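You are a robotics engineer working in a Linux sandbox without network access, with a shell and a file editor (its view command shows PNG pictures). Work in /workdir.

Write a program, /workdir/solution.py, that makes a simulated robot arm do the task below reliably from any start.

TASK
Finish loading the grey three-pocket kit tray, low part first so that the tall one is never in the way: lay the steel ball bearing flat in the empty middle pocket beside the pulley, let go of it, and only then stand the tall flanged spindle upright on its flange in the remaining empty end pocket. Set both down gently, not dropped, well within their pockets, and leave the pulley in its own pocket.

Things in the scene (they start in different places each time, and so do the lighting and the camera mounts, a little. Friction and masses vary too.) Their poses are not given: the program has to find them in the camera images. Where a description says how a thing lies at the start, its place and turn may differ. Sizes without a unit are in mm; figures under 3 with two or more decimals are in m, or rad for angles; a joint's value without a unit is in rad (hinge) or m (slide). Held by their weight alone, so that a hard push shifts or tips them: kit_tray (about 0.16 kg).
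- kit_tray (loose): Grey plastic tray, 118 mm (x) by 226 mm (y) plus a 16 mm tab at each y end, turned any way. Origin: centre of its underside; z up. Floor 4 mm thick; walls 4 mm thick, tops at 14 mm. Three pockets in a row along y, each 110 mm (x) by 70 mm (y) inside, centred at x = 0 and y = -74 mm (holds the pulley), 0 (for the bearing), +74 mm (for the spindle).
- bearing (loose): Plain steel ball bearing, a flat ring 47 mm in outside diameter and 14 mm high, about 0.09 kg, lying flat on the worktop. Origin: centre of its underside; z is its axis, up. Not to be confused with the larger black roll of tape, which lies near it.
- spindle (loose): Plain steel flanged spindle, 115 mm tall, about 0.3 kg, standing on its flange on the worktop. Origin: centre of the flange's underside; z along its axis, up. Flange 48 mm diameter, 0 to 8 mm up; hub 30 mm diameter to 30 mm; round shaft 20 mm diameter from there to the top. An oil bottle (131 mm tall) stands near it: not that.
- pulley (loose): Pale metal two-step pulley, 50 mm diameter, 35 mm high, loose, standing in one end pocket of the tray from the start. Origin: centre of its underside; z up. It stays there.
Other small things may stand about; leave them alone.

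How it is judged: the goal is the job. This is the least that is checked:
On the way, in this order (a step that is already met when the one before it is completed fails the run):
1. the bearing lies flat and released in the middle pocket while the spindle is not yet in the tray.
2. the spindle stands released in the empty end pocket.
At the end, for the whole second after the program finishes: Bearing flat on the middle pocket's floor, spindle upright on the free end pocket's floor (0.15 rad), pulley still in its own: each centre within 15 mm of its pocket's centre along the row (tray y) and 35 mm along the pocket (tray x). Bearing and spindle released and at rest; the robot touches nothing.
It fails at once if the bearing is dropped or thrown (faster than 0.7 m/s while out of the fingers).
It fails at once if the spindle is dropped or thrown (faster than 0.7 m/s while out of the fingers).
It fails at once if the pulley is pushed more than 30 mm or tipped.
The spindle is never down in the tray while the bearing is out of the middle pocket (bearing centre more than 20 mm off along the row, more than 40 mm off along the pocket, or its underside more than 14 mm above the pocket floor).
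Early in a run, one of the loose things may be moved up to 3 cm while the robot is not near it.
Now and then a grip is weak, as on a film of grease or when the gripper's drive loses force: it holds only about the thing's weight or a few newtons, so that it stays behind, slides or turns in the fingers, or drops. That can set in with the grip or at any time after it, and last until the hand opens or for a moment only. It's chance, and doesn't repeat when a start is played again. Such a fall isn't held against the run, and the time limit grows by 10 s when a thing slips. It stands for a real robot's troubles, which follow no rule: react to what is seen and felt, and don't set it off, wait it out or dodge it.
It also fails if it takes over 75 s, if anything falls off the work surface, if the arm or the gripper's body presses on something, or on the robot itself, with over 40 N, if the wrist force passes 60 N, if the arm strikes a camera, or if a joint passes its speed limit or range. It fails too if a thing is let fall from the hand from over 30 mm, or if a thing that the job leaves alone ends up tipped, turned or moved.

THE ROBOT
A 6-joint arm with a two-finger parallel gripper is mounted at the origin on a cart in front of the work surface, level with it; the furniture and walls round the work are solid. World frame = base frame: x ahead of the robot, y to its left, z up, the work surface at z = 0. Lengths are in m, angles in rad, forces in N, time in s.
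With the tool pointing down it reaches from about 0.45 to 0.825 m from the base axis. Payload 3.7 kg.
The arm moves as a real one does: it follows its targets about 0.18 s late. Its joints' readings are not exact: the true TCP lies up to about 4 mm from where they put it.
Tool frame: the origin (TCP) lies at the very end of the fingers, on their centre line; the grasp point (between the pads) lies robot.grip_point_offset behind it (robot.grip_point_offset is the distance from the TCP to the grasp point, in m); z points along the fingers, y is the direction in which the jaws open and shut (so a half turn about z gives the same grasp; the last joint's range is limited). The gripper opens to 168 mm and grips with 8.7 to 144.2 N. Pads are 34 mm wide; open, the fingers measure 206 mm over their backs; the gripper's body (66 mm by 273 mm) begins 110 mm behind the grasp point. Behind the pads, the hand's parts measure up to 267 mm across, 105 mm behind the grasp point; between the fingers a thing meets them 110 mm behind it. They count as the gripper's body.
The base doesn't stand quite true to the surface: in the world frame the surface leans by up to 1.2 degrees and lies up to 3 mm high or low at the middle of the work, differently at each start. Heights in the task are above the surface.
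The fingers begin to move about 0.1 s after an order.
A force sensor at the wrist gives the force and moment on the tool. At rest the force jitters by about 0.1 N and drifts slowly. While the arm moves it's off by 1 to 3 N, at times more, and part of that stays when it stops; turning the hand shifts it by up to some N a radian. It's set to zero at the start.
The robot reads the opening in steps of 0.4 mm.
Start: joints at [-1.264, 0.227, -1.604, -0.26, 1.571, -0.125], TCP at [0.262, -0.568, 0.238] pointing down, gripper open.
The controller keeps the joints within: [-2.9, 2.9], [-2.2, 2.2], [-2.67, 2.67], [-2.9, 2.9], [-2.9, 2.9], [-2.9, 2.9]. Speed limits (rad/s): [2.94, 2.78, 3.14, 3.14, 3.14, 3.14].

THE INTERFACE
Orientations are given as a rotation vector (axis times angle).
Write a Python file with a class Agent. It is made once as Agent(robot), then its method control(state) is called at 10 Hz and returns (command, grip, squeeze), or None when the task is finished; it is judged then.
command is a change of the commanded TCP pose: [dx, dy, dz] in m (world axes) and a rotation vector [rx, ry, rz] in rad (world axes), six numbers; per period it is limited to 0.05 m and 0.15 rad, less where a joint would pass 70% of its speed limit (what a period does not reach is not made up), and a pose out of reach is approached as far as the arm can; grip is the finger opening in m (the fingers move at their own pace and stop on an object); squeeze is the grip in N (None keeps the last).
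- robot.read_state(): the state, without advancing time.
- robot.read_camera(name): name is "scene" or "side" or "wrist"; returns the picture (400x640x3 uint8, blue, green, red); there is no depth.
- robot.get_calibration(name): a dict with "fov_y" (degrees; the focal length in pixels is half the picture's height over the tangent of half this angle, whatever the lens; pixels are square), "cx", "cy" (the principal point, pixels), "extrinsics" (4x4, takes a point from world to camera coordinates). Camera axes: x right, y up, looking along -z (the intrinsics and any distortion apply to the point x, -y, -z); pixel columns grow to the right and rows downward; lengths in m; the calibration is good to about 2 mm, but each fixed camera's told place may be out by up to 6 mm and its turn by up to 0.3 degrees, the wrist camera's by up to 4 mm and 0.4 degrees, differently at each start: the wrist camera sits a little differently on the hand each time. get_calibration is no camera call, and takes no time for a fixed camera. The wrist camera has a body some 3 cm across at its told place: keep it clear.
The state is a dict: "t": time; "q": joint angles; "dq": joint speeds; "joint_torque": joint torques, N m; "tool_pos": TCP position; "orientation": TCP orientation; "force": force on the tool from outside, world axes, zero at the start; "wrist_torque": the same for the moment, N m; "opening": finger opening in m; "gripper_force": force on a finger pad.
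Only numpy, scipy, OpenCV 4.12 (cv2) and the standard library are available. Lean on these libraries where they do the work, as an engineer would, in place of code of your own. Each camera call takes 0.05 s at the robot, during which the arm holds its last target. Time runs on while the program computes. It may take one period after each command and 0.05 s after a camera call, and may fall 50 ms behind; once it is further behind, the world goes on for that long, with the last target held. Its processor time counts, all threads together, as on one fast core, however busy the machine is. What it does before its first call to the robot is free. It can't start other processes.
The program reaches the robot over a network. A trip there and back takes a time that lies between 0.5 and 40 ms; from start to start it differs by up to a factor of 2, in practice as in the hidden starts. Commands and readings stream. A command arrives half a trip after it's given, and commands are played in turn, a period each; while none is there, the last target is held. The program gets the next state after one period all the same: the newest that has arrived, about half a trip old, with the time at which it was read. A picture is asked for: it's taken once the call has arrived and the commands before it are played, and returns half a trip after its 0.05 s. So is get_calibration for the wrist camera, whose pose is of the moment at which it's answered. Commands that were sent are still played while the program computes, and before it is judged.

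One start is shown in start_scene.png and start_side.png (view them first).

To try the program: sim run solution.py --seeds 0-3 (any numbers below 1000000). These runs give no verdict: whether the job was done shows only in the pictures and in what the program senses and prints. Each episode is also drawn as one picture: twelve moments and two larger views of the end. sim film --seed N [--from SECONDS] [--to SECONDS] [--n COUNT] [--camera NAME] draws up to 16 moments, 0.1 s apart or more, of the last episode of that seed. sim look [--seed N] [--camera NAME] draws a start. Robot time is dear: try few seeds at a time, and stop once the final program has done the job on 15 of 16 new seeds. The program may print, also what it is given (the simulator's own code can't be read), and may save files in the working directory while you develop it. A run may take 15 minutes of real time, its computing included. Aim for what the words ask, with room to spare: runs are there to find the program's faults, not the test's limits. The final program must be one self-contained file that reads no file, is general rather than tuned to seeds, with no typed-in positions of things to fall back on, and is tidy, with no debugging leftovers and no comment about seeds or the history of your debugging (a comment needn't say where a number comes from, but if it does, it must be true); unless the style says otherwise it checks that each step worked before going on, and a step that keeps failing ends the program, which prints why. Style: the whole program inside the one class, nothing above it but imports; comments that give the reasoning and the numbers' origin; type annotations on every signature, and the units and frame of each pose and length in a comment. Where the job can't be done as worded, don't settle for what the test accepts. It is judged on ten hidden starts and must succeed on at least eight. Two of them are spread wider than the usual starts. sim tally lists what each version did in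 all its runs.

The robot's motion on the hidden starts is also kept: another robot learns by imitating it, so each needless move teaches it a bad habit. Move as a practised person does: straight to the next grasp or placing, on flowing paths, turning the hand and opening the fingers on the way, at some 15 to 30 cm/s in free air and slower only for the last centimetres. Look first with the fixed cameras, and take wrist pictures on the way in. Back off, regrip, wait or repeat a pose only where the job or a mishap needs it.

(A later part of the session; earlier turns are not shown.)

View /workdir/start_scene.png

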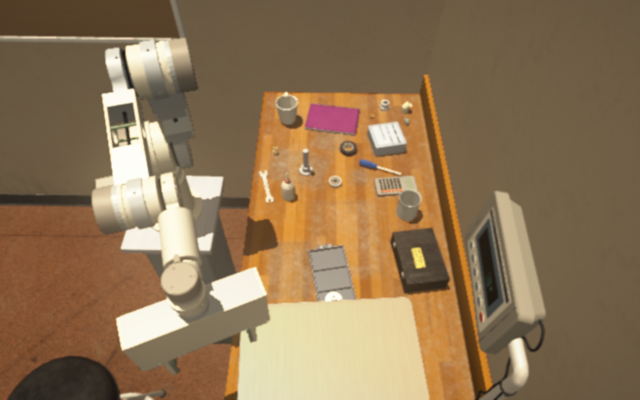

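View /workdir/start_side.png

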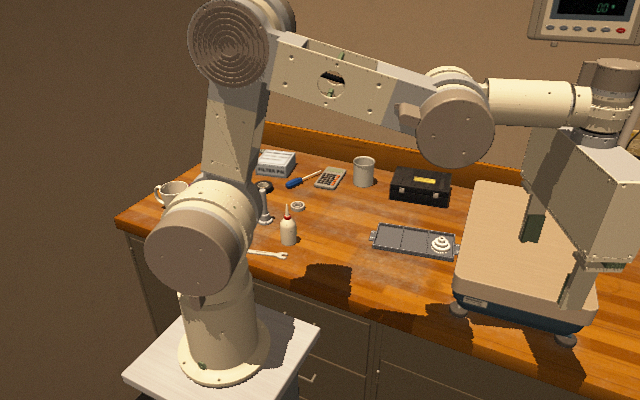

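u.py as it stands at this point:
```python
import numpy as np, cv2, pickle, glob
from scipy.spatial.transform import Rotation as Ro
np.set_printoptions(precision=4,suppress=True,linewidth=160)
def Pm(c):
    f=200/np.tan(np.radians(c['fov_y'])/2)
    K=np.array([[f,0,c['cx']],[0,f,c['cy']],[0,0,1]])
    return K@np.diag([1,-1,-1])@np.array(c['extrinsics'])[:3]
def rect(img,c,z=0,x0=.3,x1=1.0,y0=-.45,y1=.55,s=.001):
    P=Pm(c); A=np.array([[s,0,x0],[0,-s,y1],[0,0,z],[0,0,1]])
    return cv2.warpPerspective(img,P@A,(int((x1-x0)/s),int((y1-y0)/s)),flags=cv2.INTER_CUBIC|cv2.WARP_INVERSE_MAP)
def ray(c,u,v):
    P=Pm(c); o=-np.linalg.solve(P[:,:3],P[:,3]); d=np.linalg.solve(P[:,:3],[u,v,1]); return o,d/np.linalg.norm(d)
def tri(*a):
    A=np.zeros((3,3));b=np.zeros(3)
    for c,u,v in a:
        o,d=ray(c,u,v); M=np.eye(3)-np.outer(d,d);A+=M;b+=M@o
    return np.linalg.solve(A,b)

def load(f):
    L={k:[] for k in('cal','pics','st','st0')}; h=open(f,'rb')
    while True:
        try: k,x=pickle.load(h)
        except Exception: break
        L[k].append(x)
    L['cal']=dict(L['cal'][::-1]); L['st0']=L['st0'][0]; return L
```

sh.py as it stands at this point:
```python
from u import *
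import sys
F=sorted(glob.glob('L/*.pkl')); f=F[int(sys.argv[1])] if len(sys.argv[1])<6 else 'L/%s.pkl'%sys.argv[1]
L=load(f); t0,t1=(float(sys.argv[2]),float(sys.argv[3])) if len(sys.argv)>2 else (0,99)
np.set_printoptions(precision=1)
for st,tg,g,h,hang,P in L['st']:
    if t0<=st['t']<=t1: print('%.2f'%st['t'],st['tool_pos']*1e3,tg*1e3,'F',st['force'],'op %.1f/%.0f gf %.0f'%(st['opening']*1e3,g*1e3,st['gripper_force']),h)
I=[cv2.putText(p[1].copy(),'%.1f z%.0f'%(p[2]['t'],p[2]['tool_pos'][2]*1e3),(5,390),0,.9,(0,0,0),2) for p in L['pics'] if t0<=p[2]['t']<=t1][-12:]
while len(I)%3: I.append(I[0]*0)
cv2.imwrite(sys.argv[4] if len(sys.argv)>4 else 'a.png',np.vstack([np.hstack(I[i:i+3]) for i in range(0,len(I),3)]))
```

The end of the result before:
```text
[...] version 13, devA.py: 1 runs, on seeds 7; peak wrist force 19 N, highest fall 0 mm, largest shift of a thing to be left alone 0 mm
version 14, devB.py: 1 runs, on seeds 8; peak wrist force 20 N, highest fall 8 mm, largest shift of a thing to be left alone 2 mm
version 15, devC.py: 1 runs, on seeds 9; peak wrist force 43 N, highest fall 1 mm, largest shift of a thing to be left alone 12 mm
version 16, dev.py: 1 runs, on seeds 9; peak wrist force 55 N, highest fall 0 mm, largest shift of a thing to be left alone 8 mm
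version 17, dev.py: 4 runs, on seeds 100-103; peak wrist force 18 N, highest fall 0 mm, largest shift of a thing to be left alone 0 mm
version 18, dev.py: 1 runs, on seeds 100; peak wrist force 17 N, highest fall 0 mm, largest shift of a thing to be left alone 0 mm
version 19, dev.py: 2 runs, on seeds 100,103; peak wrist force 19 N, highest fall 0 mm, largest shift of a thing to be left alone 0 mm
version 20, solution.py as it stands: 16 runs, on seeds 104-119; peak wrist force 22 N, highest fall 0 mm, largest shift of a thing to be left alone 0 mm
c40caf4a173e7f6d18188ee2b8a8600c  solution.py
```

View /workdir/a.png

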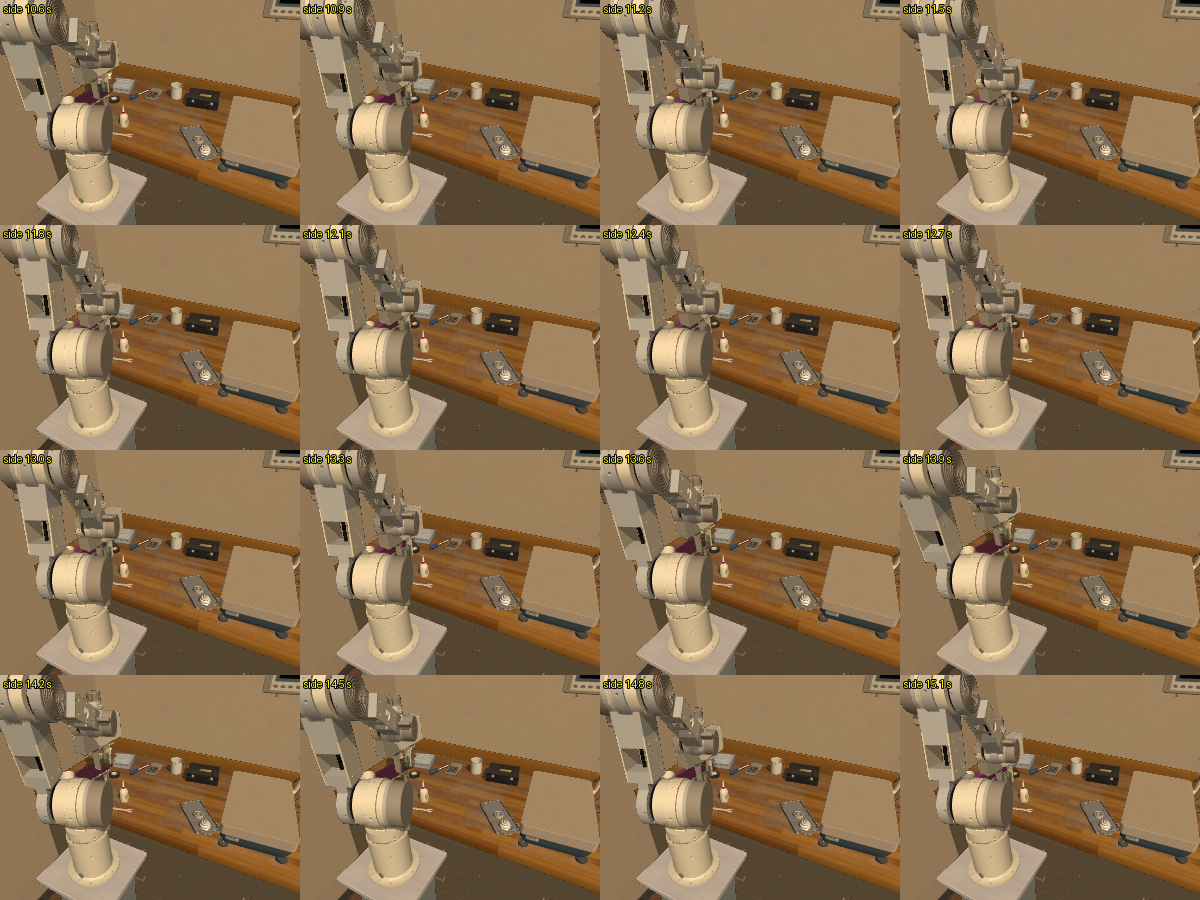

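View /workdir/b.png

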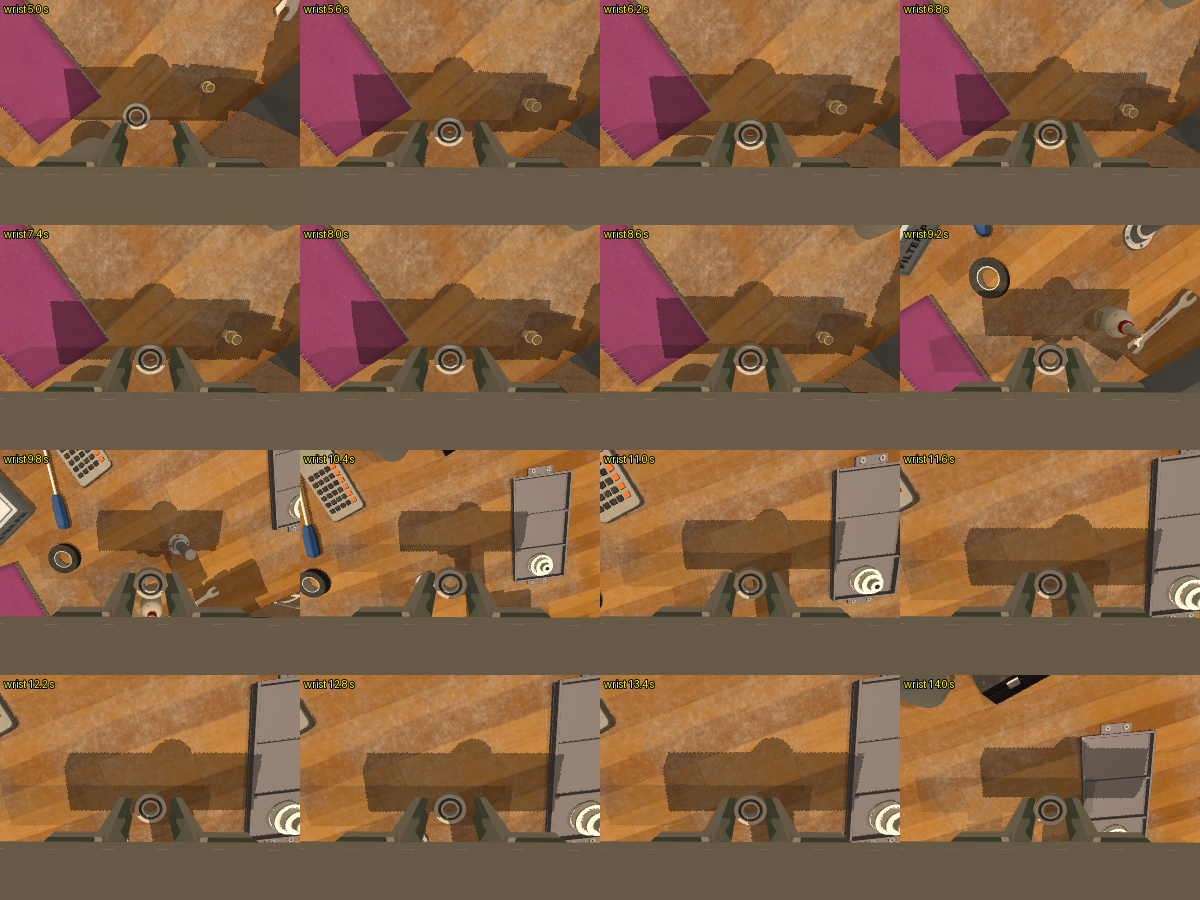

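```bash
cd /workdir; sim film --seed 117 --from 11.2 --to 15.7 --n 16 --camera wrist; cp $(ls -t pics/part_*_117.png | head -1) a.png
for s in 14 16 20 21 28 30 31 33; do sim film --seed $s --n 2 --camera scene >/dev/null; done
python3 - <<'E'
import cv2,glob,os,numpy as np
D=[]
for s in (14,16,20,21,28,30,31,33):
    p=cv2.imread(max(glob.glob(f'pics/part_*_{s}.png'),key=os.path.getmtime)); a,b=p[:,:600],p[:,600:]
    o=np.dstack([cv2.cvtColor(a,cv2.COLOR_BGR2GRAY)]*2+[cv2.cvtColor(b,cv2.COLOR_BGR2GRAY)])
    D.append(cv2.putText(cv2.resize(cv2.convertScaleAbs(o[70:370,190:470],alpha=1.4),None,fx=1.75,fy=1.75,interpolation=cv2.INTER_CUBIC),str(s),(5,25),0,.8,(255,255,255),2))
cv2.imwrite('b.png',np.vstack([np.hstack(D[i:i+4]) for i in range(0,8,4)]))
E
sim tally --help 2>&1 | head
```

View /workdir/a.png

View /workdir/b.png

```text
picture: /workdir/pics/part_21_117.png
usage: sim tally [-h] [program]

positional arguments:
  program

options:
  -h, --help  show this help message and exit
```

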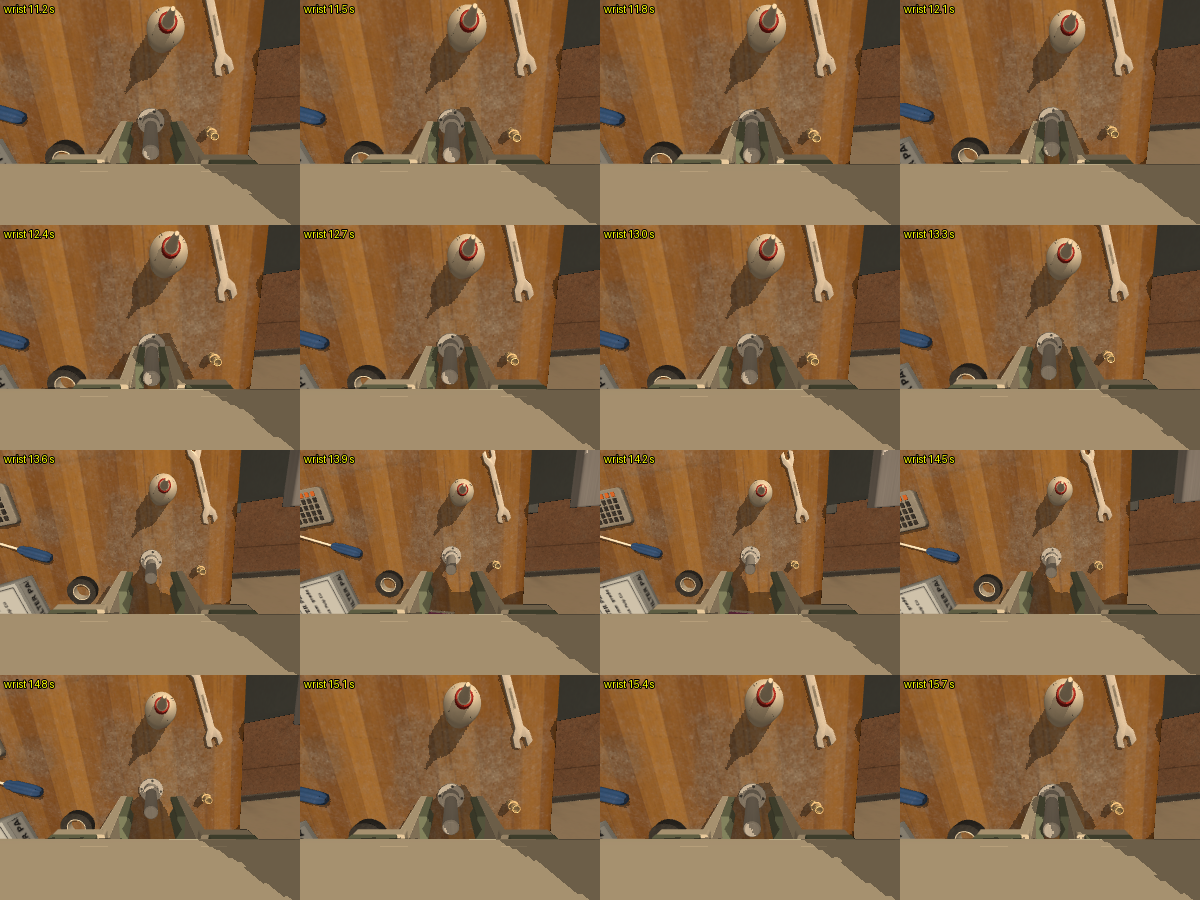

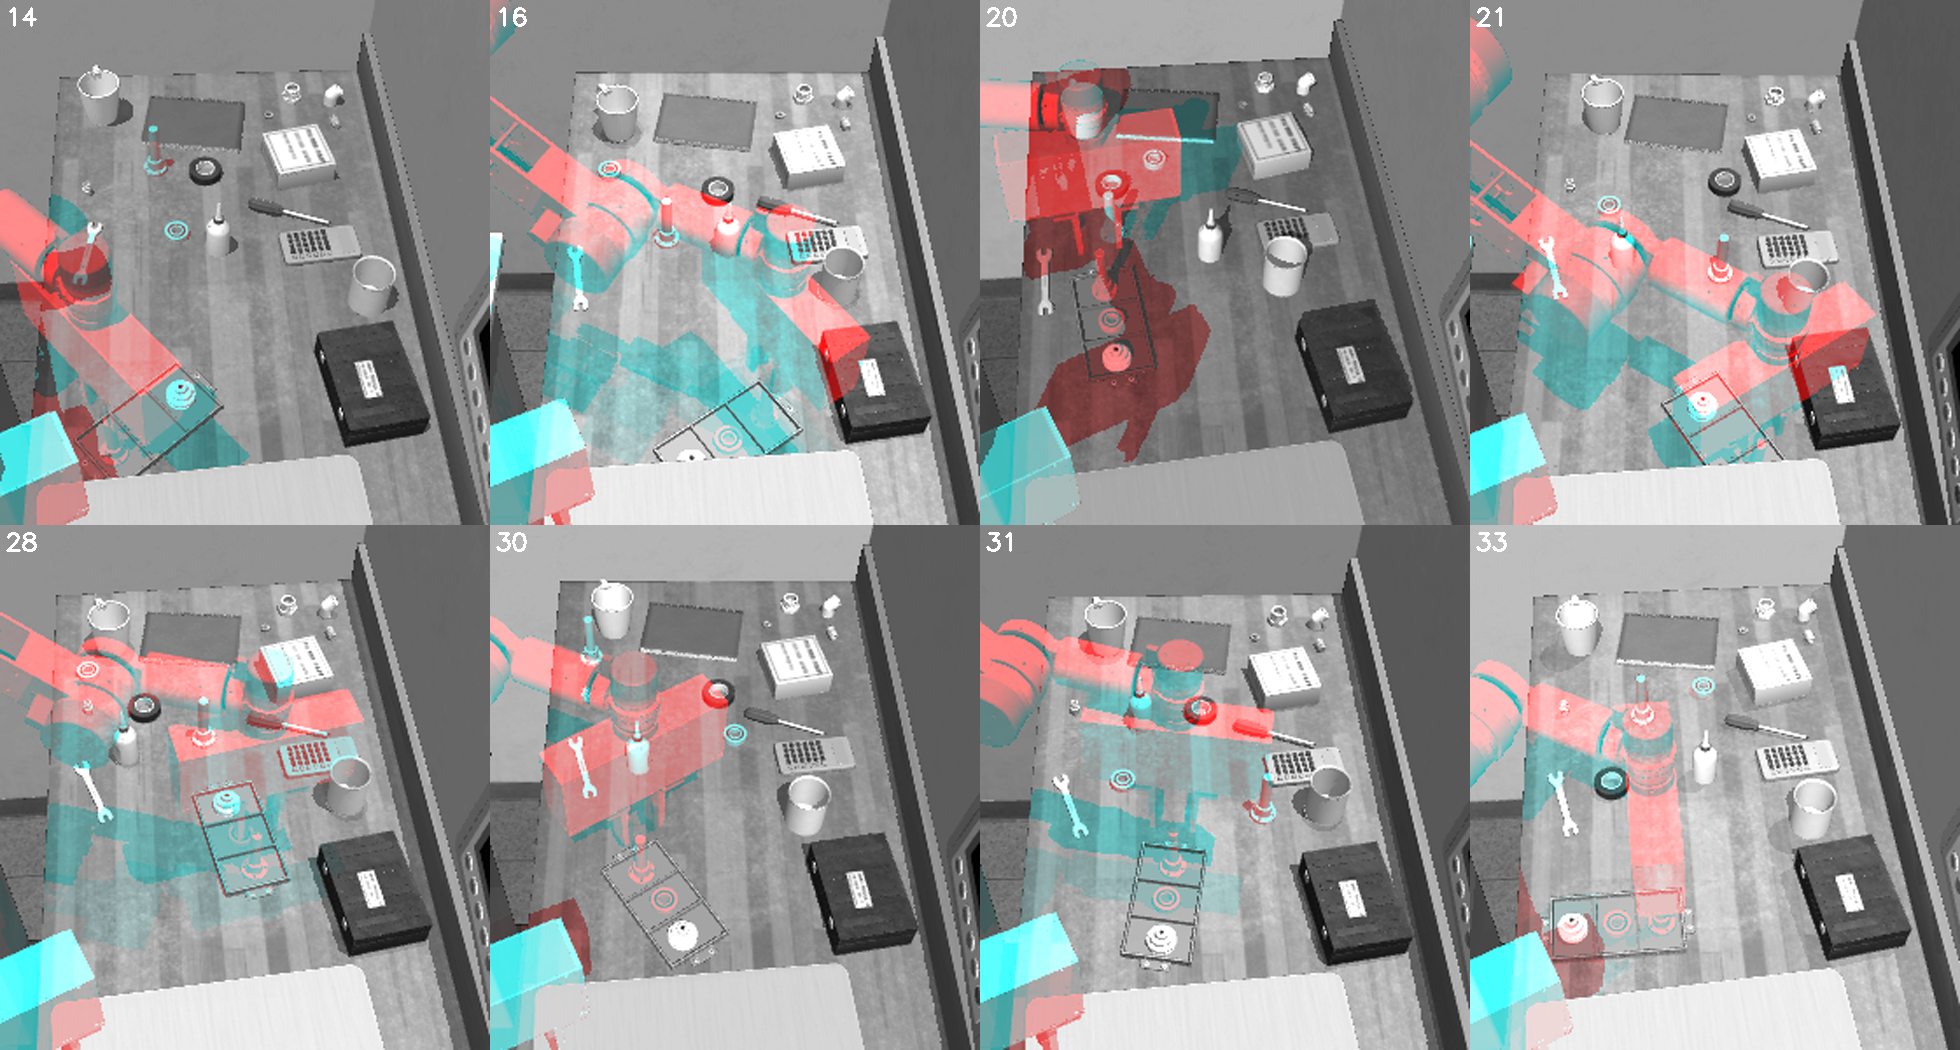

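```bash
cd /workdir; cat > t12.py <<'E'
from u import *
np.set_printoptions(precision=1)
for f in sorted(glob.glob('L/*.pkl'))[-20:]:
    try: L=load(f)
    except Exception as e: print(f,'x'); continue
    if not L['st']: continue
    print(f[2:-4],'%.1f'%L['st'][-1][0]['t'],L['st'][0][5]['tray']*1e3,L['st'][-1][5]['tray']*1e3)
E
python3 t12.py
```

```text
1799224874151 15.9 [ 486.1 -116.1   -0.  5495.4] [ 478.  -118.5    0.8 5492.5]
1799224988296 15.6 [ 503.5 -227.7   -0.  4560.2] [ 502.7 -230.9   -7.2 4560.1]
1799224988301 14.4 [ 486.1 -116.1   -0.  5495.4] [ 478.1 -118.4    1.1 5493.1]
1799224988360 15.6 [ 483.8 -158.4   -0.  1810.1] [ 477.2 -152.3   -2.2 1813.9]
1799224988366 15.4 [ 483.7 -118.1   -0.  1741.1] [ 487.5 -125.2   -0.7 1743.4]
1799225189062 14.7 [428.4 -62.9  -0.  151.4] [422.  -59.2   0.6 138.5]
1799225189071 16.7 [ 626.5 -280.1   -0.  3693.1] [ 628.2 -281.9    1.9 3704.4]
1799225189110 16.2 [ 456.3 -245.9   -0.  2260.4] [ 454.9 -248.5    0.5 2258.7]
1799225189219 17.1 [ 588.5 -295.8   -0.  2183.5] [ 577.6 -298.9    3.8 5330.1]
1799225253603 16.6 [ 614.   -47.1   -0.  3345.3] [ 616.9  -52.7    1.8 3345.3]
1799225323229 16.7 [ 497.2 -197.5    0.   589. ] [ 489.9 -199.5    1.   574.4]
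1799225390626 13.8 [ 504.5 -179.3   -0.  6110. ] [ 508.4 -175.1   -3.9 6116.7]
1799225444003 16.6 [ 430.9 -219.    -0.  4732.9] [ 430.6 -217.6    1.4 4731.1]
1799225572195 21.3 [ 503.5 -227.7   -0.  4560.2] [ 502.7 -231.1   -5.9 4560.7]
1799225574024 20.6 [ 483.8 -158.4   -0.  1810.1] [ 476.  -150.2   -2.  1811.4]
1799225575993 32.0 [ 483.7 -118.1   -0.  1741.1] [ 477.8 -118.6   -0.7 1739.5]
1799225732080 30.3 [ 483.7 -118.1   -0.  1741.1] [ 489.4 -116.5   -0.5 1733. ]
1799226820194 20.5 [ 585.2 -149.8   -0.  3406.5] [ 584.4 -147.5   -2.5 3413.1]
1799226958961 16.4 [ 585.2 -149.8   -0.  3406.5] [ 584.3 -147.4   -3.2 3414.8]
1799227025437 15.7 [ 565.3 -171.9   -0.  2261.2] [ 565.3 -170.5   -5.2 2263.4]
```

```bash
cd /workdir; python3 - <<'E'
from u import *
np.set_printoptions(precision=1)
L=load('L/1799225253603.pkl')
for st,tg,g,h,hang,P in L['st']:
    if 6.3<st['t']<9.6 or 13.5<st['t']: print('%.2f'%st['t'],st['tool_pos']*1e3,tg*1e3,'F',st['force'],'op %.1f/%.0f gf %.0f'%(st['opening']*1e3,g*1e3,st['gripper_force']),h,hang*1e3,P['tray']*1e3)
E
python3 sh.py 1799225253603 3 17 >/dev/null
```

```text
6.38 [363.2 340.6  63.5] [  416.5   294.7   103.9 -1332. ] F [-0.3  0.4 -0.2] op 45.6/0 gf 50 bearing [-0.1 -0.  -5. ] [ 614.   -47.1   -0.  3345.3]
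6.47 [382.8 325.   79.6] [  435.4   276.5   116.6 -1334.5] F [-1.3 -0.3 -0.4] op 45.6/0 gf 50 bearing [-0.1 -0.  -5. ] [ 614.   -47.1   -0.  3345.3]
6.58 [402.3 308.4  94.5] [  453.6   257.1   127.4 -1337.2] F [ 0.2  1.  -0.1] op 45.6/0 gf 50 bearing [-0.1 -0.  -5. ] [ 614.   -47.1   -0.  3345.3]
6.67 [421.4 290.8 108.2] [  470.8   236.2   135.7 -1340. ] F [ 1.2  1.1 -0.4] op 45.6/0 gf 50 bearing [-0.1 -0.  -5. ] [ 614.   -47.1   -0.  3345.3]
6.78 [440.  272.2 120.3] [  487.1   213.6   141.5 -1342.8] F [ 1.  -0.9  0.6] op 45.6/0 gf 50 bearing [-0.1 -0.  -5. ] [ 614.   -47.1   -0.  3345.3]
6.88 [457.8 252.3 130.4] [  502.6   189.6   144.8 -1345.6] F [ 0.2 -0.  -0.8] op 45.6/0 gf 50 bearing [-0.1 -0.  -5. ] [ 614.   -47.1   -0.  3345.3]
6.97 [474.8 231.  138.1] [  517.1   164.5   145.6 -1348.2] F [ 0.3  0.5 -0.8] op 45.6/0 gf 50 bearing [-0.1 -0.  -5. ] [ 614.   -47.1   -0.  3345.3]
7.08 [491.1 208.2 143.9] [  530.7   138.6   144.4 -1350.8] F [ 0.3 -1.6 -0.3] op 45.6/0 gf 50 bearing [-0.1 -0.  -5. ] [ 614.   -47.1   -0.  3345.3]
7.17 [506.4 184.  147. ] [  543.7   112.3   141.5 -1353.2] F [0.1 1.2 0. ] op 45.6/0 gf 50 bearing [-0.1 -0.  -5. ] [ 614.   -47.1   -0.  3345.3]
7.28 [520.7 158.8 147.4] [  555.9    85.8   136.8 -1355.5] F [0.5 1.4 1.6] op 45.6/0 gf 50 bearing [-0.1 -0.  -5. ] [ 614.   -47.1   -0.  3345.3]
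7.38 [533.8 132.8 145.6] [  567.6    59.4   130.6 -1357.6] F [-0.3  0.8  1. ] op 45.6/0 gf 50 bearing [-0.1 -0.  -5. ] [ 614.   -47.1   -0.  3345.3]
7.47 [546.6 106.5 142.2] [  581.9    25.6   120.2 -1360.3] F [ 1.4 -0.7 -2.3] op 45.6/0 gf 50 bearing [-0.1 -0.  -5. ] [ 614.   -47.1   -0.  3345.3]
7.58 [559.   79.9 137.4] [  594.8    -8.    108.1 -1361.9] F [-1.3 -0.3  0.4] op 45.6/0 gf 50 bearing [-1.3  0.1 -7.2] [ 613.7  -53.4    2.4 3349.2]
7.73 [576.6  37.6 125.4] [  602.9   -30.3    97.5 -1362.3] F [-0.8 -0.7 -1.6] op 45.6/0 gf 50 bearing [-1.3  0.1 -7.2] [ 613.7  -53.4    2.4 3349.2]
7.83 [586.7  14.  118.1] [  610.3   -50.     81.4 -1362.8] F [0.1 1.7 0.3] op 45.6/0 gf 50 bearing [-1.3  0.1 -7.2] [ 613.7  -53.4    2.4 3349.2]
7.93 [596.7 -11.1 108.4] [  614.2   -58.2    61.7 -1363.5] F [-0.1 -1.4  1.3] op 45.6/0 gf 50 bearing [-1.3  0.1 -7.2] [ 614.4  -54.7    1.1 3348.5]
8.10 [606.6 -42.9  87. ] [  614.8   -57.4    43.2 -1363.8] F [-0.3 -1.1 -1.6] op 45.6/0 gf 50 bearing [-1.3  0.1 -7.2] [ 614.4  -54.7    1.1 3348.5]
8.20 [611.5 -52.1  75.9] [  614.5   -56.     25.5 -1363.9] F [-0.8 -1.5  0.6] op 45.6/0 gf 50 bearing [-1.3  0.1 -7.2] [ 614.4  -54.7    1.1 3348.5]
8.30 [614.8 -56.5  60.4] [  614.3   -54.6    15.  -1365.1] F [-0.1 -0.6  1.3] op 45.6/0 gf 50 bearing [-1.2  0.1 -7. ] [ 614.1  -53.4    1.2 3347.3]
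8.47 [613.7 -56.6  32.6] [  614.3   -54.6    12.2 -1365.1] F [ 0.  -1.3 -3.6] op 46.4/0 gf 10 bearing [-1.2  0.1 -7. ] [ 614.1  -53.4    1.2 3347.3]
8.57 [614.6 -56.3  24.3] [  614.3   -54.6    11.4 -1365.1] F [ 1.2 -0.5 -1.1] op 46.4/0 gf 10 bearing [-1.2  0.1 -7. ] [ 614.1  -53.4    1.2 3347.3]
8.67 [614.8 -55.6  18.2] [  614.3   -54.6    10.6 -1365.1] F [-0.1  0.1 -1.5] op 46.4/0 gf 10 bearing [-1.2  0.1 -7. ] [ 614.1  -53.4    1.2 3347.3]
8.77 [614.6 -55.2  14.7] [  614.3   -54.6     9.8 -1365.1] F [-0.2 -0.4 -1. ] op 46.4/0 gf 10 bearing [-1.2  0.1 -7. ] [ 614.1  -53.4    1.2 3347.3]
8.87 [614.9 -55.3  13.6] [  614.3   -54.6     9.  -1365.1] F [-0.4  0.3 -0.4] op 46.4/0 gf 10 bearing [-1.2  0.1 -7. ] [ 614.1  -53.4    1.2 3347.3]
8.97 [615.1 -55.3  12.7] [  614.3   -54.6     8.2 -1365.1] F [-0.3  0.  -0.3] op 46.4/0 gf 10 bearing [-1.2  0.1 -7. ] [ 614.1  -53.4    1.2 3347.3]
9.07 [614.9 -55.3  11.5] [  614.3   -54.6     7.4 -1365.1] F [-0.2 -0.1 -0.3] op 46.4/0 gf 10 bearing [-1.2  0.1 -7. ] [ 614.1  -53.4    1.2 3347.3]
9.17 [614.8 -55.2  10.3] [  614.3   -54.6     6.6 -1365.1] F [-0.4 -0.3  1.5] op 46.4/0 gf 10 bearing [-1.2  0.1 -7. ] [ 614.1  -53.4    1.2 3347.3]
9.27 [614.8 -55.2   9.4] [  614.3   -54.6     5.8 -1365.1] F [ 0.2 -0.1  1.1] op 46.4/0 gf 10 bearing [-1.2  0.1 -7. ] [ 614.1  -53.4    1.2 3347.3]
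9.37 [614.8 -55.2   8.5] [  614.3   -54.6     5.  -1365.1] F [ 0.2 -0.   1.3] op 46.4/0 gf 10 bearing [-1.2  0.1 -7. ] [ 614.1  -53.4    1.2 3347.3]
9.47 [614.6 -55.2   7.5] [  614.3   -54.6     4.2 -1365.1] F [ 0.1 -0.4  1.7] op 46.4/0 gf 10 bearing [-1.2  0.1 -7. ] [ 614.1  -53.4    1.2 3347.3]
9.57 [614.5 -55.2   6.6] [  614.3   -54.6     7.1 -1365.1] F [ 0.3 -0.2  1.1] op 46.4/56 gf 10 None [-1.2  0.1 -7. ] [ 614.1  -53.4    1.2 3347.3]
13.56 [579.2 124.5 104.8] [  593.7    50.4   117.8 -1365.6] F [-0.8 -0.3 -0.4] op 19.1/0 gf 50 spindle [ -0.5  -0.  -46.6] [ 618.   -52.9    1.5 3346.8]
13.66 [584.1 100.6 111.7] [  601.9    13.8   118.6 -1365.7] F [-1.   1.8 -2.7] op 19.1/0 gf 50 spindle [ -0.5  -0.  -46.6] [ 618.   -52.9    1.5 3346.8]
13.76 [590.4  72.3 117. ] [  610.2   -23.4   116.4 -1365.7] F [-1.5  1.6 -1.3] op 19.1/0 gf 50 spindle [ -0.5  -0.  -46.6] [ 618.   -54.5    2.1 3346.9]
13.93 [601.1  24.3 121.6] [  616.4   -51.9   112.9 -1365.6] F [ 0.2 -1.6 -2.9] op 19.1/0 gf 50 spindle [ -0.5  -0.  -46.6] [ 618.   -54.5    2.1 3346.9]
14.03 [606.7  -0.4 121.3] [  623.4   -83.8   106.9 -1365.5] F [ 0.3  1.  -2. ] op 19.1/0 gf 50 spindle [ -0.5  -0.  -46.6] [ 618.   -54.5    2.1 3346.9]
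14.12 [613.4 -29.5 119.2] [  628.4  -107.5    99.2 -1365.2] F [ 0.1  0.3 -1.5] op 19.1/0 gf 50 spindle [ -0.5  -0.  -46.6] [ 617.3  -53.6    2.  3347.6]
14.29 [621.2 -74.1 110.8] [  631.   -119.5    91.6 -1364.9] F [-0.2  0.1 -2.7] op 19.1/0 gf 50 spindle [ -0.5  -0.  -46.6] [ 617.3  -53.6    2.  3347.6]
14.39 [625.6 -92.2 106.4] [  632.4  -126.1    76.9 -1364.8] F [-0.1 -0.3 -0.8] op 19.1/0 gf 50 spindle [ -0.5  -0.  -46.6] [ 617.3  -53.6    2.  3347.6]
14.49 [ 629.6 -108.4   99.4] [  632.2  -125.9    61.4 -1363.4] F [-0.9 -2.9 -2. ] op 19.1/0 gf 50 spindle [ -0.5  -0.  -46.6] [ 616.8  -53.1    1.8 3349.1]
14.66 [ 631.  -123.    80.5] [  632.2  -125.9    54.6 -1363.3] F [-1.5 -1.3 -4.8] op 19.1/0 gf 50 spindle [ -0.5  -0.  -46.6] [ 616.8  -53.1    1.8 3349.1]
14.76 [ 633.2 -125.2   72.3] [  632.2  -125.9    52.4 -1363.3] F [ 0.9 -1.3 -1.7] op 19.4/0 gf 10 spindle [ -0.5  -0.  -46.6] [ 616.8  -53.1    1.8 3349.1]
14.86 [ 632.7 -125.1   62.4] [  632.2  -125.9    51.  -1363.3] F [ 0.8  0.4 -4.8] op 19.4/0 gf 10 spindle [ -0.5  -0.  -46.6] [ 616.8  -53.1    1.8 3349.1]
14.96 [ 631.9 -125.    55.6] [  632.2  -125.9    49.6 -1363.3] F [-0.4 -0.1 -3.6] op 19.4/0 gf 10 spindle [ -0.5  -0.  -46.6] [ 616.8  -53.1    1.8 3349.1]
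15.06 [ 632.3 -125.5   53.5] [  632.2  -125.9    48.2 -1363.3] F [ 0.3 -0.2 -2.7] op 19.4/0 gf 10 spindle [ -0.5  -0.  -46.6] [ 616.8  -53.1    1.8 3349.1]
15.16 [ 632.9 -126.1   52.8] [  632.2  -125.9    46.8 -1363.3] F [-0.1 -0.  -2. ] op 19.4/0 gf 10 spindle [ -0.5  -0.  -46.6] [ 616.8  -53.1    1.8 3349.1]
15.26 [ 632.9 -126.3   51.4] [  632.2  -125.9    45.4 -1363.3] F [-0.2  0.1 -2.3] op 19.4/0 gf 10 spindle [ -0.5  -0.  -46.6] [ 616.8  -53.1    1.8 3349.1]
15.36 [ 633.2 -126.6   50.1] [  632.2  -125.9    50.6 -1363.3] F [-5.   2.1 14.9] op 19.4/40 gf 10 None [ -0.5  -0.  -46.6] [ 616.8  -53.1    1.8 3349.1]
15.46 [ 634.1 -126.9   50. ] [  632.2  -125.9    50.6 -1363.3] F [-5.9  2.3 20.9] op 19.4/40 gf 10 None [ -0.5  -0.  -46.6] [ 616.8  -53.1    1.8 3349.1]
15.56 [ 632.8 -126.5   49.2] [  632.2  -125.9    50.6 -1363.3] F [-0.3  0.7  0.5] op 28.0/40 gf 0 None [ -0.5  -0.  -46.6] [ 616.8  -53.1    1.8 3349.1]
15.66 [ 632.2 -126.3   50.2] [  632.2  -125.9    54.3 -1363.3] F [-0.  -0.1  1.1] op 38.1/40 gf 0 None [ -0.5  -0.  -46.6] [ 616.8  -53.1    1.8 3349.1]
15.76 [ 632.1 -126.2   51.1] [  632.2  -125.9    64.9 -1363.3] F [-0.4 -0.3  0.5] op 39.6/40 gf 0 None [ -0.5  -0.  -46.6] [ 616.8  -53.1    1.8 3349.1]
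15.86 [ 631.4 -126.    52.4] [  632.2  -125.9    82.6 -1363.3] F [ 0.3 -0.1 -1.6] op 40.0/40 gf 0 None [ -0.5  -0.  -46.6] [ 616.8  -53.1    1.8 3349.1]
15.96 [ 630.9 -125.9   58.1] [  632.2  -125.9   103.2 -1363.3] F [-0.3 -0.6 -2.3] op 40.0/40 gf 0 None [ -0.5  -0.  -46.6] [ 616.8  -53.1    1.8 3349.1]
16.06 [ 631.3 -126.1   71.1] [  632.2  -125.9   119.7 -1363.3] F [ 0.4 -0.9 -1.1] op 40.0/40 gf 0 None [ -0.5  -0.  -46.6] [ 616.8  -53.1    1.8 3349.1]
16.16 [ 632.2 -126.4   89.4] [  632.2  -125.9   131.9 -1363.3] F [-1.3 -0.  -0.9] op 40.0/40 gf 0 None [ -0.5  -0.  -46.6] [ 616.8  -53.1    1.8 3349.1]
16.26 [ 633.2 -126.7  108.7] [  632.2  -125.9   139.9 -1363.3] F [0.7 0.6 1.9] op 40.0/40 gf 0 None [ -0.5  -0.  -46.6] [ 616.8  -53.1    1.8 3349.1]
16.36 [ 633.6 -126.9  124.5] [  632.2  -125.9   143.4 -1363.3] F [ 0.2 -0.1  1. ] op 40.0/40 gf 0 None [ -0.5  -0.  -46.6] [ 616.8  -53.1    1.8 3349.1]
16.46 [ 633.6 -126.9  135.6] [  632.2  -125.9   143.5 -1363.3] F [0.3 0.5 1.2] op 40.0/40 gf 0 None [ -0.5  -0.  -46.6] [ 616.8  -53.1    1.8 3349.1]
16.56 [ 633.2 -126.7  141.7] [  632.2  -125.9   143.5 -1363.3] F [ 0.2 -0.4  1. ] op 40.0/40 gf 0 None [ -0.5  -0.  -46.6] [ 616.9  -52.7    1.8 3345.3]
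```

```bash
cd /workdir; python3 sh.py 1799225253603 8.2 10.5 | tail -12; python3 - <<'E'
from u import *
np.set_printoptions(precision=1)
for f in sorted(glob.glob('L/*.pkl'))[-20:]:
    L=load(f); S=L['st']
    for i in range(1,len(S)):
        if S[i-1][3]=='bearing' and S[i][3] is None:
            print(f[2:-4],'hang %.1f'%(S[i][4][2]*1e3),'tcp-floor',np.array([s[0]['tool_pos'][2]-S[i][5]['tray'][2]-.004 for s in S[i-5:i+4]])*1e3,'Fz',np.array([s[0]['force'][2] for s in S[i-7:i+5]]))
E
```

```text
9.17 [614.8 -55.2  10.3] [  614.3   -54.6     6.6 -1365.1] F [-0.4 -0.3  1.5] op 46.4/0 gf 10 bearing
9.27 [614.8 -55.2   9.4] [  614.3   -54.6     5.8 -1365.1] F [ 0.2 -0.1  1.1] op 46.4/0 gf 10 bearing
9.37 [614.8 -55.2   8.5] [  614.3   -54.6     5.  -1365.1] F [ 0.2 -0.   1.3] op 46.4/0 gf 10 bearing
9.47 [614.6 -55.2   7.5] [  614.3   -54.6     4.2 -1365.1] F [ 0.1 -0.4  1.7] op 46.4/0 gf 10 bearing
9.57 [614.5 -55.2   6.6] [  614.3   -54.6     7.1 -1365.1] F [ 0.3 -0.2  1.1] op 46.4/56 gf 10 None
9.67 [614.8 -55.2   6.2] [  614.3   -54.6     7.1 -1365.1] F [-0.6  0.5  8. ] op 46.4/56 gf 13 None
9.77 [614.6 -55.2   6.3] [  614.3   -54.6     7.1 -1365.1] F [-2.2 -0.4  2.9] op 53.5/56 gf 2 None
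9.87 [614.2 -55.1   6.7] [  614.3   -54.6    10.8 -1365.1] F [-0.6  0.3  0.3] op 55.7/56 gf 0 None
10.12 [614.2 -55.1   7.7] [  614.3   -54.6    21.5 -1365.1] F [-0.2  0.3 -0.1] op 56.1/56 gf 0 None
10.22 [613.5 -54.9   8.9] [  613.8   -54.3    39.  -1365.1] F [ 0.5 -0.3 -1.6] op 56.1/56 gf 0 None
10.32 [612.3 -54.7  14.2] [  612.    -49.     58.7 -1365.1] F [-1.1 -0.2 -2.8] op 56.1/56 gf 0 None
10.43 [612.2 -54.4  26.9] [  609.4   -36.5    80.3 -1365.2] F [-0.6 -0.2 -2. ] op 56.1/56 gf 0 None
1799224874151 hang -5.7 tcp-floor [9.  7.3 7.1 6.5 5.3 4.2 3.8 3.6 4.4] Fz [-0.2 -0.8 -1.6 -0.8 -0.4 -0.5 -0.1  5.  10.7 -0.3  0.9  0.2]
1799224988296 hang -4.5 tcp-floor [19.9 12.   7.9  6.4  5.6  4.5  4.   3.8  5. ] Fz [ 0.9  0.1 -2.6 -1.6 -1.1 -0.6 -0.5  6.  10.7 -0.2  0.2 -0.2]
1799224988301 hang -6.3 tcp-floor [9.5 8.1 7.4 6.3 5.  3.9 3.5 3.3 4.2] Fz [-1.3 -1.4 -1.3 -1.1 -1.  -0.7 -0.8  5.6 10.7 -0.1  0.1  0.3]
1799224988360 hang -4.1 tcp-floor [10.1  7.1  6.3  5.6  4.4  3.8  3.3  3.1  4.6] Fz [-2.3 -1.5 -1.5 -1.6 -0.2 -0.4  3.6 11.6 16.8 -0.7 -0.  -0.2]
1799224988366 hang -4.0 tcp-floor [37.4 16.1  9.8  7.   6.5  6.1  5.6  5.5  7.4] Fz [-2.   0.7 -1.  -2.9 -1.8 -2.1 -1.   8.4  8.4 -1.4  0.2 -1.2]
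1799225189062 hang -3.7 tcp-floor [11.9  6.6  4.7  4.2  3.3  2.7  2.3  1.8  3.2] Fz [-1.3 -2.9 -1.5 -1.7 -0.9 -0.1  0.1 16.2 21.3 -1.   0.3  0.2]
1799225189071 hang -3.9 tcp-floor [15.4  8.9  5.8  5.1  4.5  3.9  3.6  3.   4.2] Fz [ 1.1 -3.4 -0.8 -2.1 -1.6 -0.5 -0.4  9.6 11.7 -0.5  0.3 -0.6]
1799225189110 hang -4.9 tcp-floor [56.1 47.5 25.7 16.5 10.   6.7  6.7  6.9  8. ] Fz [-0.5 -0.8 -2.3 -1.1 -3.5 -1.4 -2.4 10.7 10.3 -0.4 -0.3 -0.1]
1799225189219 hang -3.4 tcp-floor [39.4 21.2 13.5  7.3  4.5  4.5  4.3  4.2  5.1] Fz [-2.3 -0.4  0.4 -2.3 -0.9 -1.6  2.2  4.2 10.9 -0.7  0.1 -0.3]
1799225253603 hang -7.0 tcp-floor [6.3 5.2 4.2 3.3 2.3 1.4 1.  1.1 1.6] Fz [-0.4 -0.3 -0.3  1.5  1.1  1.3  1.7  1.1  8.   2.9  0.3 -0.1]
1799225323229 hang -3.5 tcp-floor [6.4 5.4 4.9 3.7 2.4 1.9 1.5 1.1 2.4] Fz [-2.1 -1.7 -1.5 -0.5 -1.  -0.7 -1.2  9.7 13.8 -0.3  0.7 -0.2]
1799225390626 hang -5.7 tcp-floor [13.2  8.1  6.6  6.4  5.6  4.5  4.3  4.1  5.1] Fz [-0.2 -2.7 -1.7 -1.8 -1.4 -0.9 -0.5  7.2 13.5 -0.2 -0.2 -0. ]
1799225444003 hang -4.7 tcp-floor [12.6  7.8  6.2  5.9  5.1  4.5  3.9  3.6  5.3] Fz [-1.3 -3.4 -2.2 -2.4 -1.1 -0.4  2.9  9.9  9.3 -1.4  0.  -0.7]
1799225572195 hang -4.1 tcp-floor [ 9.6  9.9 10.3  9.5  8.2  7.7  7.3  6.9  8.2] Fz [-2.3 -1.6 -1.6 -0.5 -0.3 -0.   3.8 11.8 15.2 -0.6  0.7  0.5]
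1799225572195 hang -3.4 tcp-floor [23.8 14.1  6.7  3.7  3.7  3.5  3.2  2.9  4.1] Fz [-1.1 -0.7 -2.4 -1.9 -2.7  0.7  1.2  7.9 11.4 -0.3  0.2 -0.2]
1799225574024 hang -4.1 tcp-floor [-0.4 -0.1  4.9 15.9 27.3 36.2 43.  45.1 42.8] Fz [ 0.1  3.9 -0.3 -2.4 -3.2 -0.8 -1.  -0.4  0.9  0.8 -0.4 -0.3]
1799225574024 hang -4.4 tcp-floor [5.9 5.  3.7 2.4 1.3 1.2 1.  0.5 1.5] Fz [-1.6 -0.7  1.   0.9  1.1  1.3  1.1 17.3 19.9  0.4 -0.2 -0.7]
1799225575993 hang -4.6 tcp-floor [52.8 50.1 43.5 24.7 15.7  9.9  9.   9.5 11.2] Fz [-2.  -0.5 -2.1  0.1  0.2 -3.5 -1.2 17.2 43.3 -1.2 -0.8 -0.3]
1799225732080 hang -4.6 tcp-floor [51.2 49.6 44.4 26.7 17.4 10.8  8.8  9.4 12.1] Fz [-2.1 -0.2 -2.3 -0.3 -0.2 -2.8 -1.3 18.2 37.2 -1.4 -0.6 -0.3]
1799225732080 hang 0.7 tcp-floor [11.1  3.2  0.   0.3  0.3 -0.1 -0.1  0.1  1.3] Fz [ 1.3 -2.9 -1.4 -2.2 -1.7 -1.1 -0.9 14.6 18.8 -0.2 -0.3 -0.8]
1799226820194 hang -3.2 tcp-floor [30.6 20.1 11.1  6.1  5.1  4.9  4.7  4.4  5.8] Fz [ 0.8  1.7 -2.  -1.2 -1.9 -2.3 -0.2  5.2 13.5 -0.4  0.7 -0.2]
1799226958961 hang -3.2 tcp-floor [30.2 19.9 11.1  6.1  5.1  4.9  4.7  4.4  5.7] Fz [ 1.1  1.7 -2.  -0.8 -2.4 -2.1 -0.2  5.1 13.8 -0.2  1.  -0. ]
1799227025437 hang -2.9 tcp-floor [17.7  9.9  5.8  5.1  4.7  4.   3.5  3.4  5. ] Fz [ 0.2 -3.7 -0.6 -2.1 -1.8 -1.1 -1.5 10.7 11.4 -0.6  0.1 -0.4]
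```

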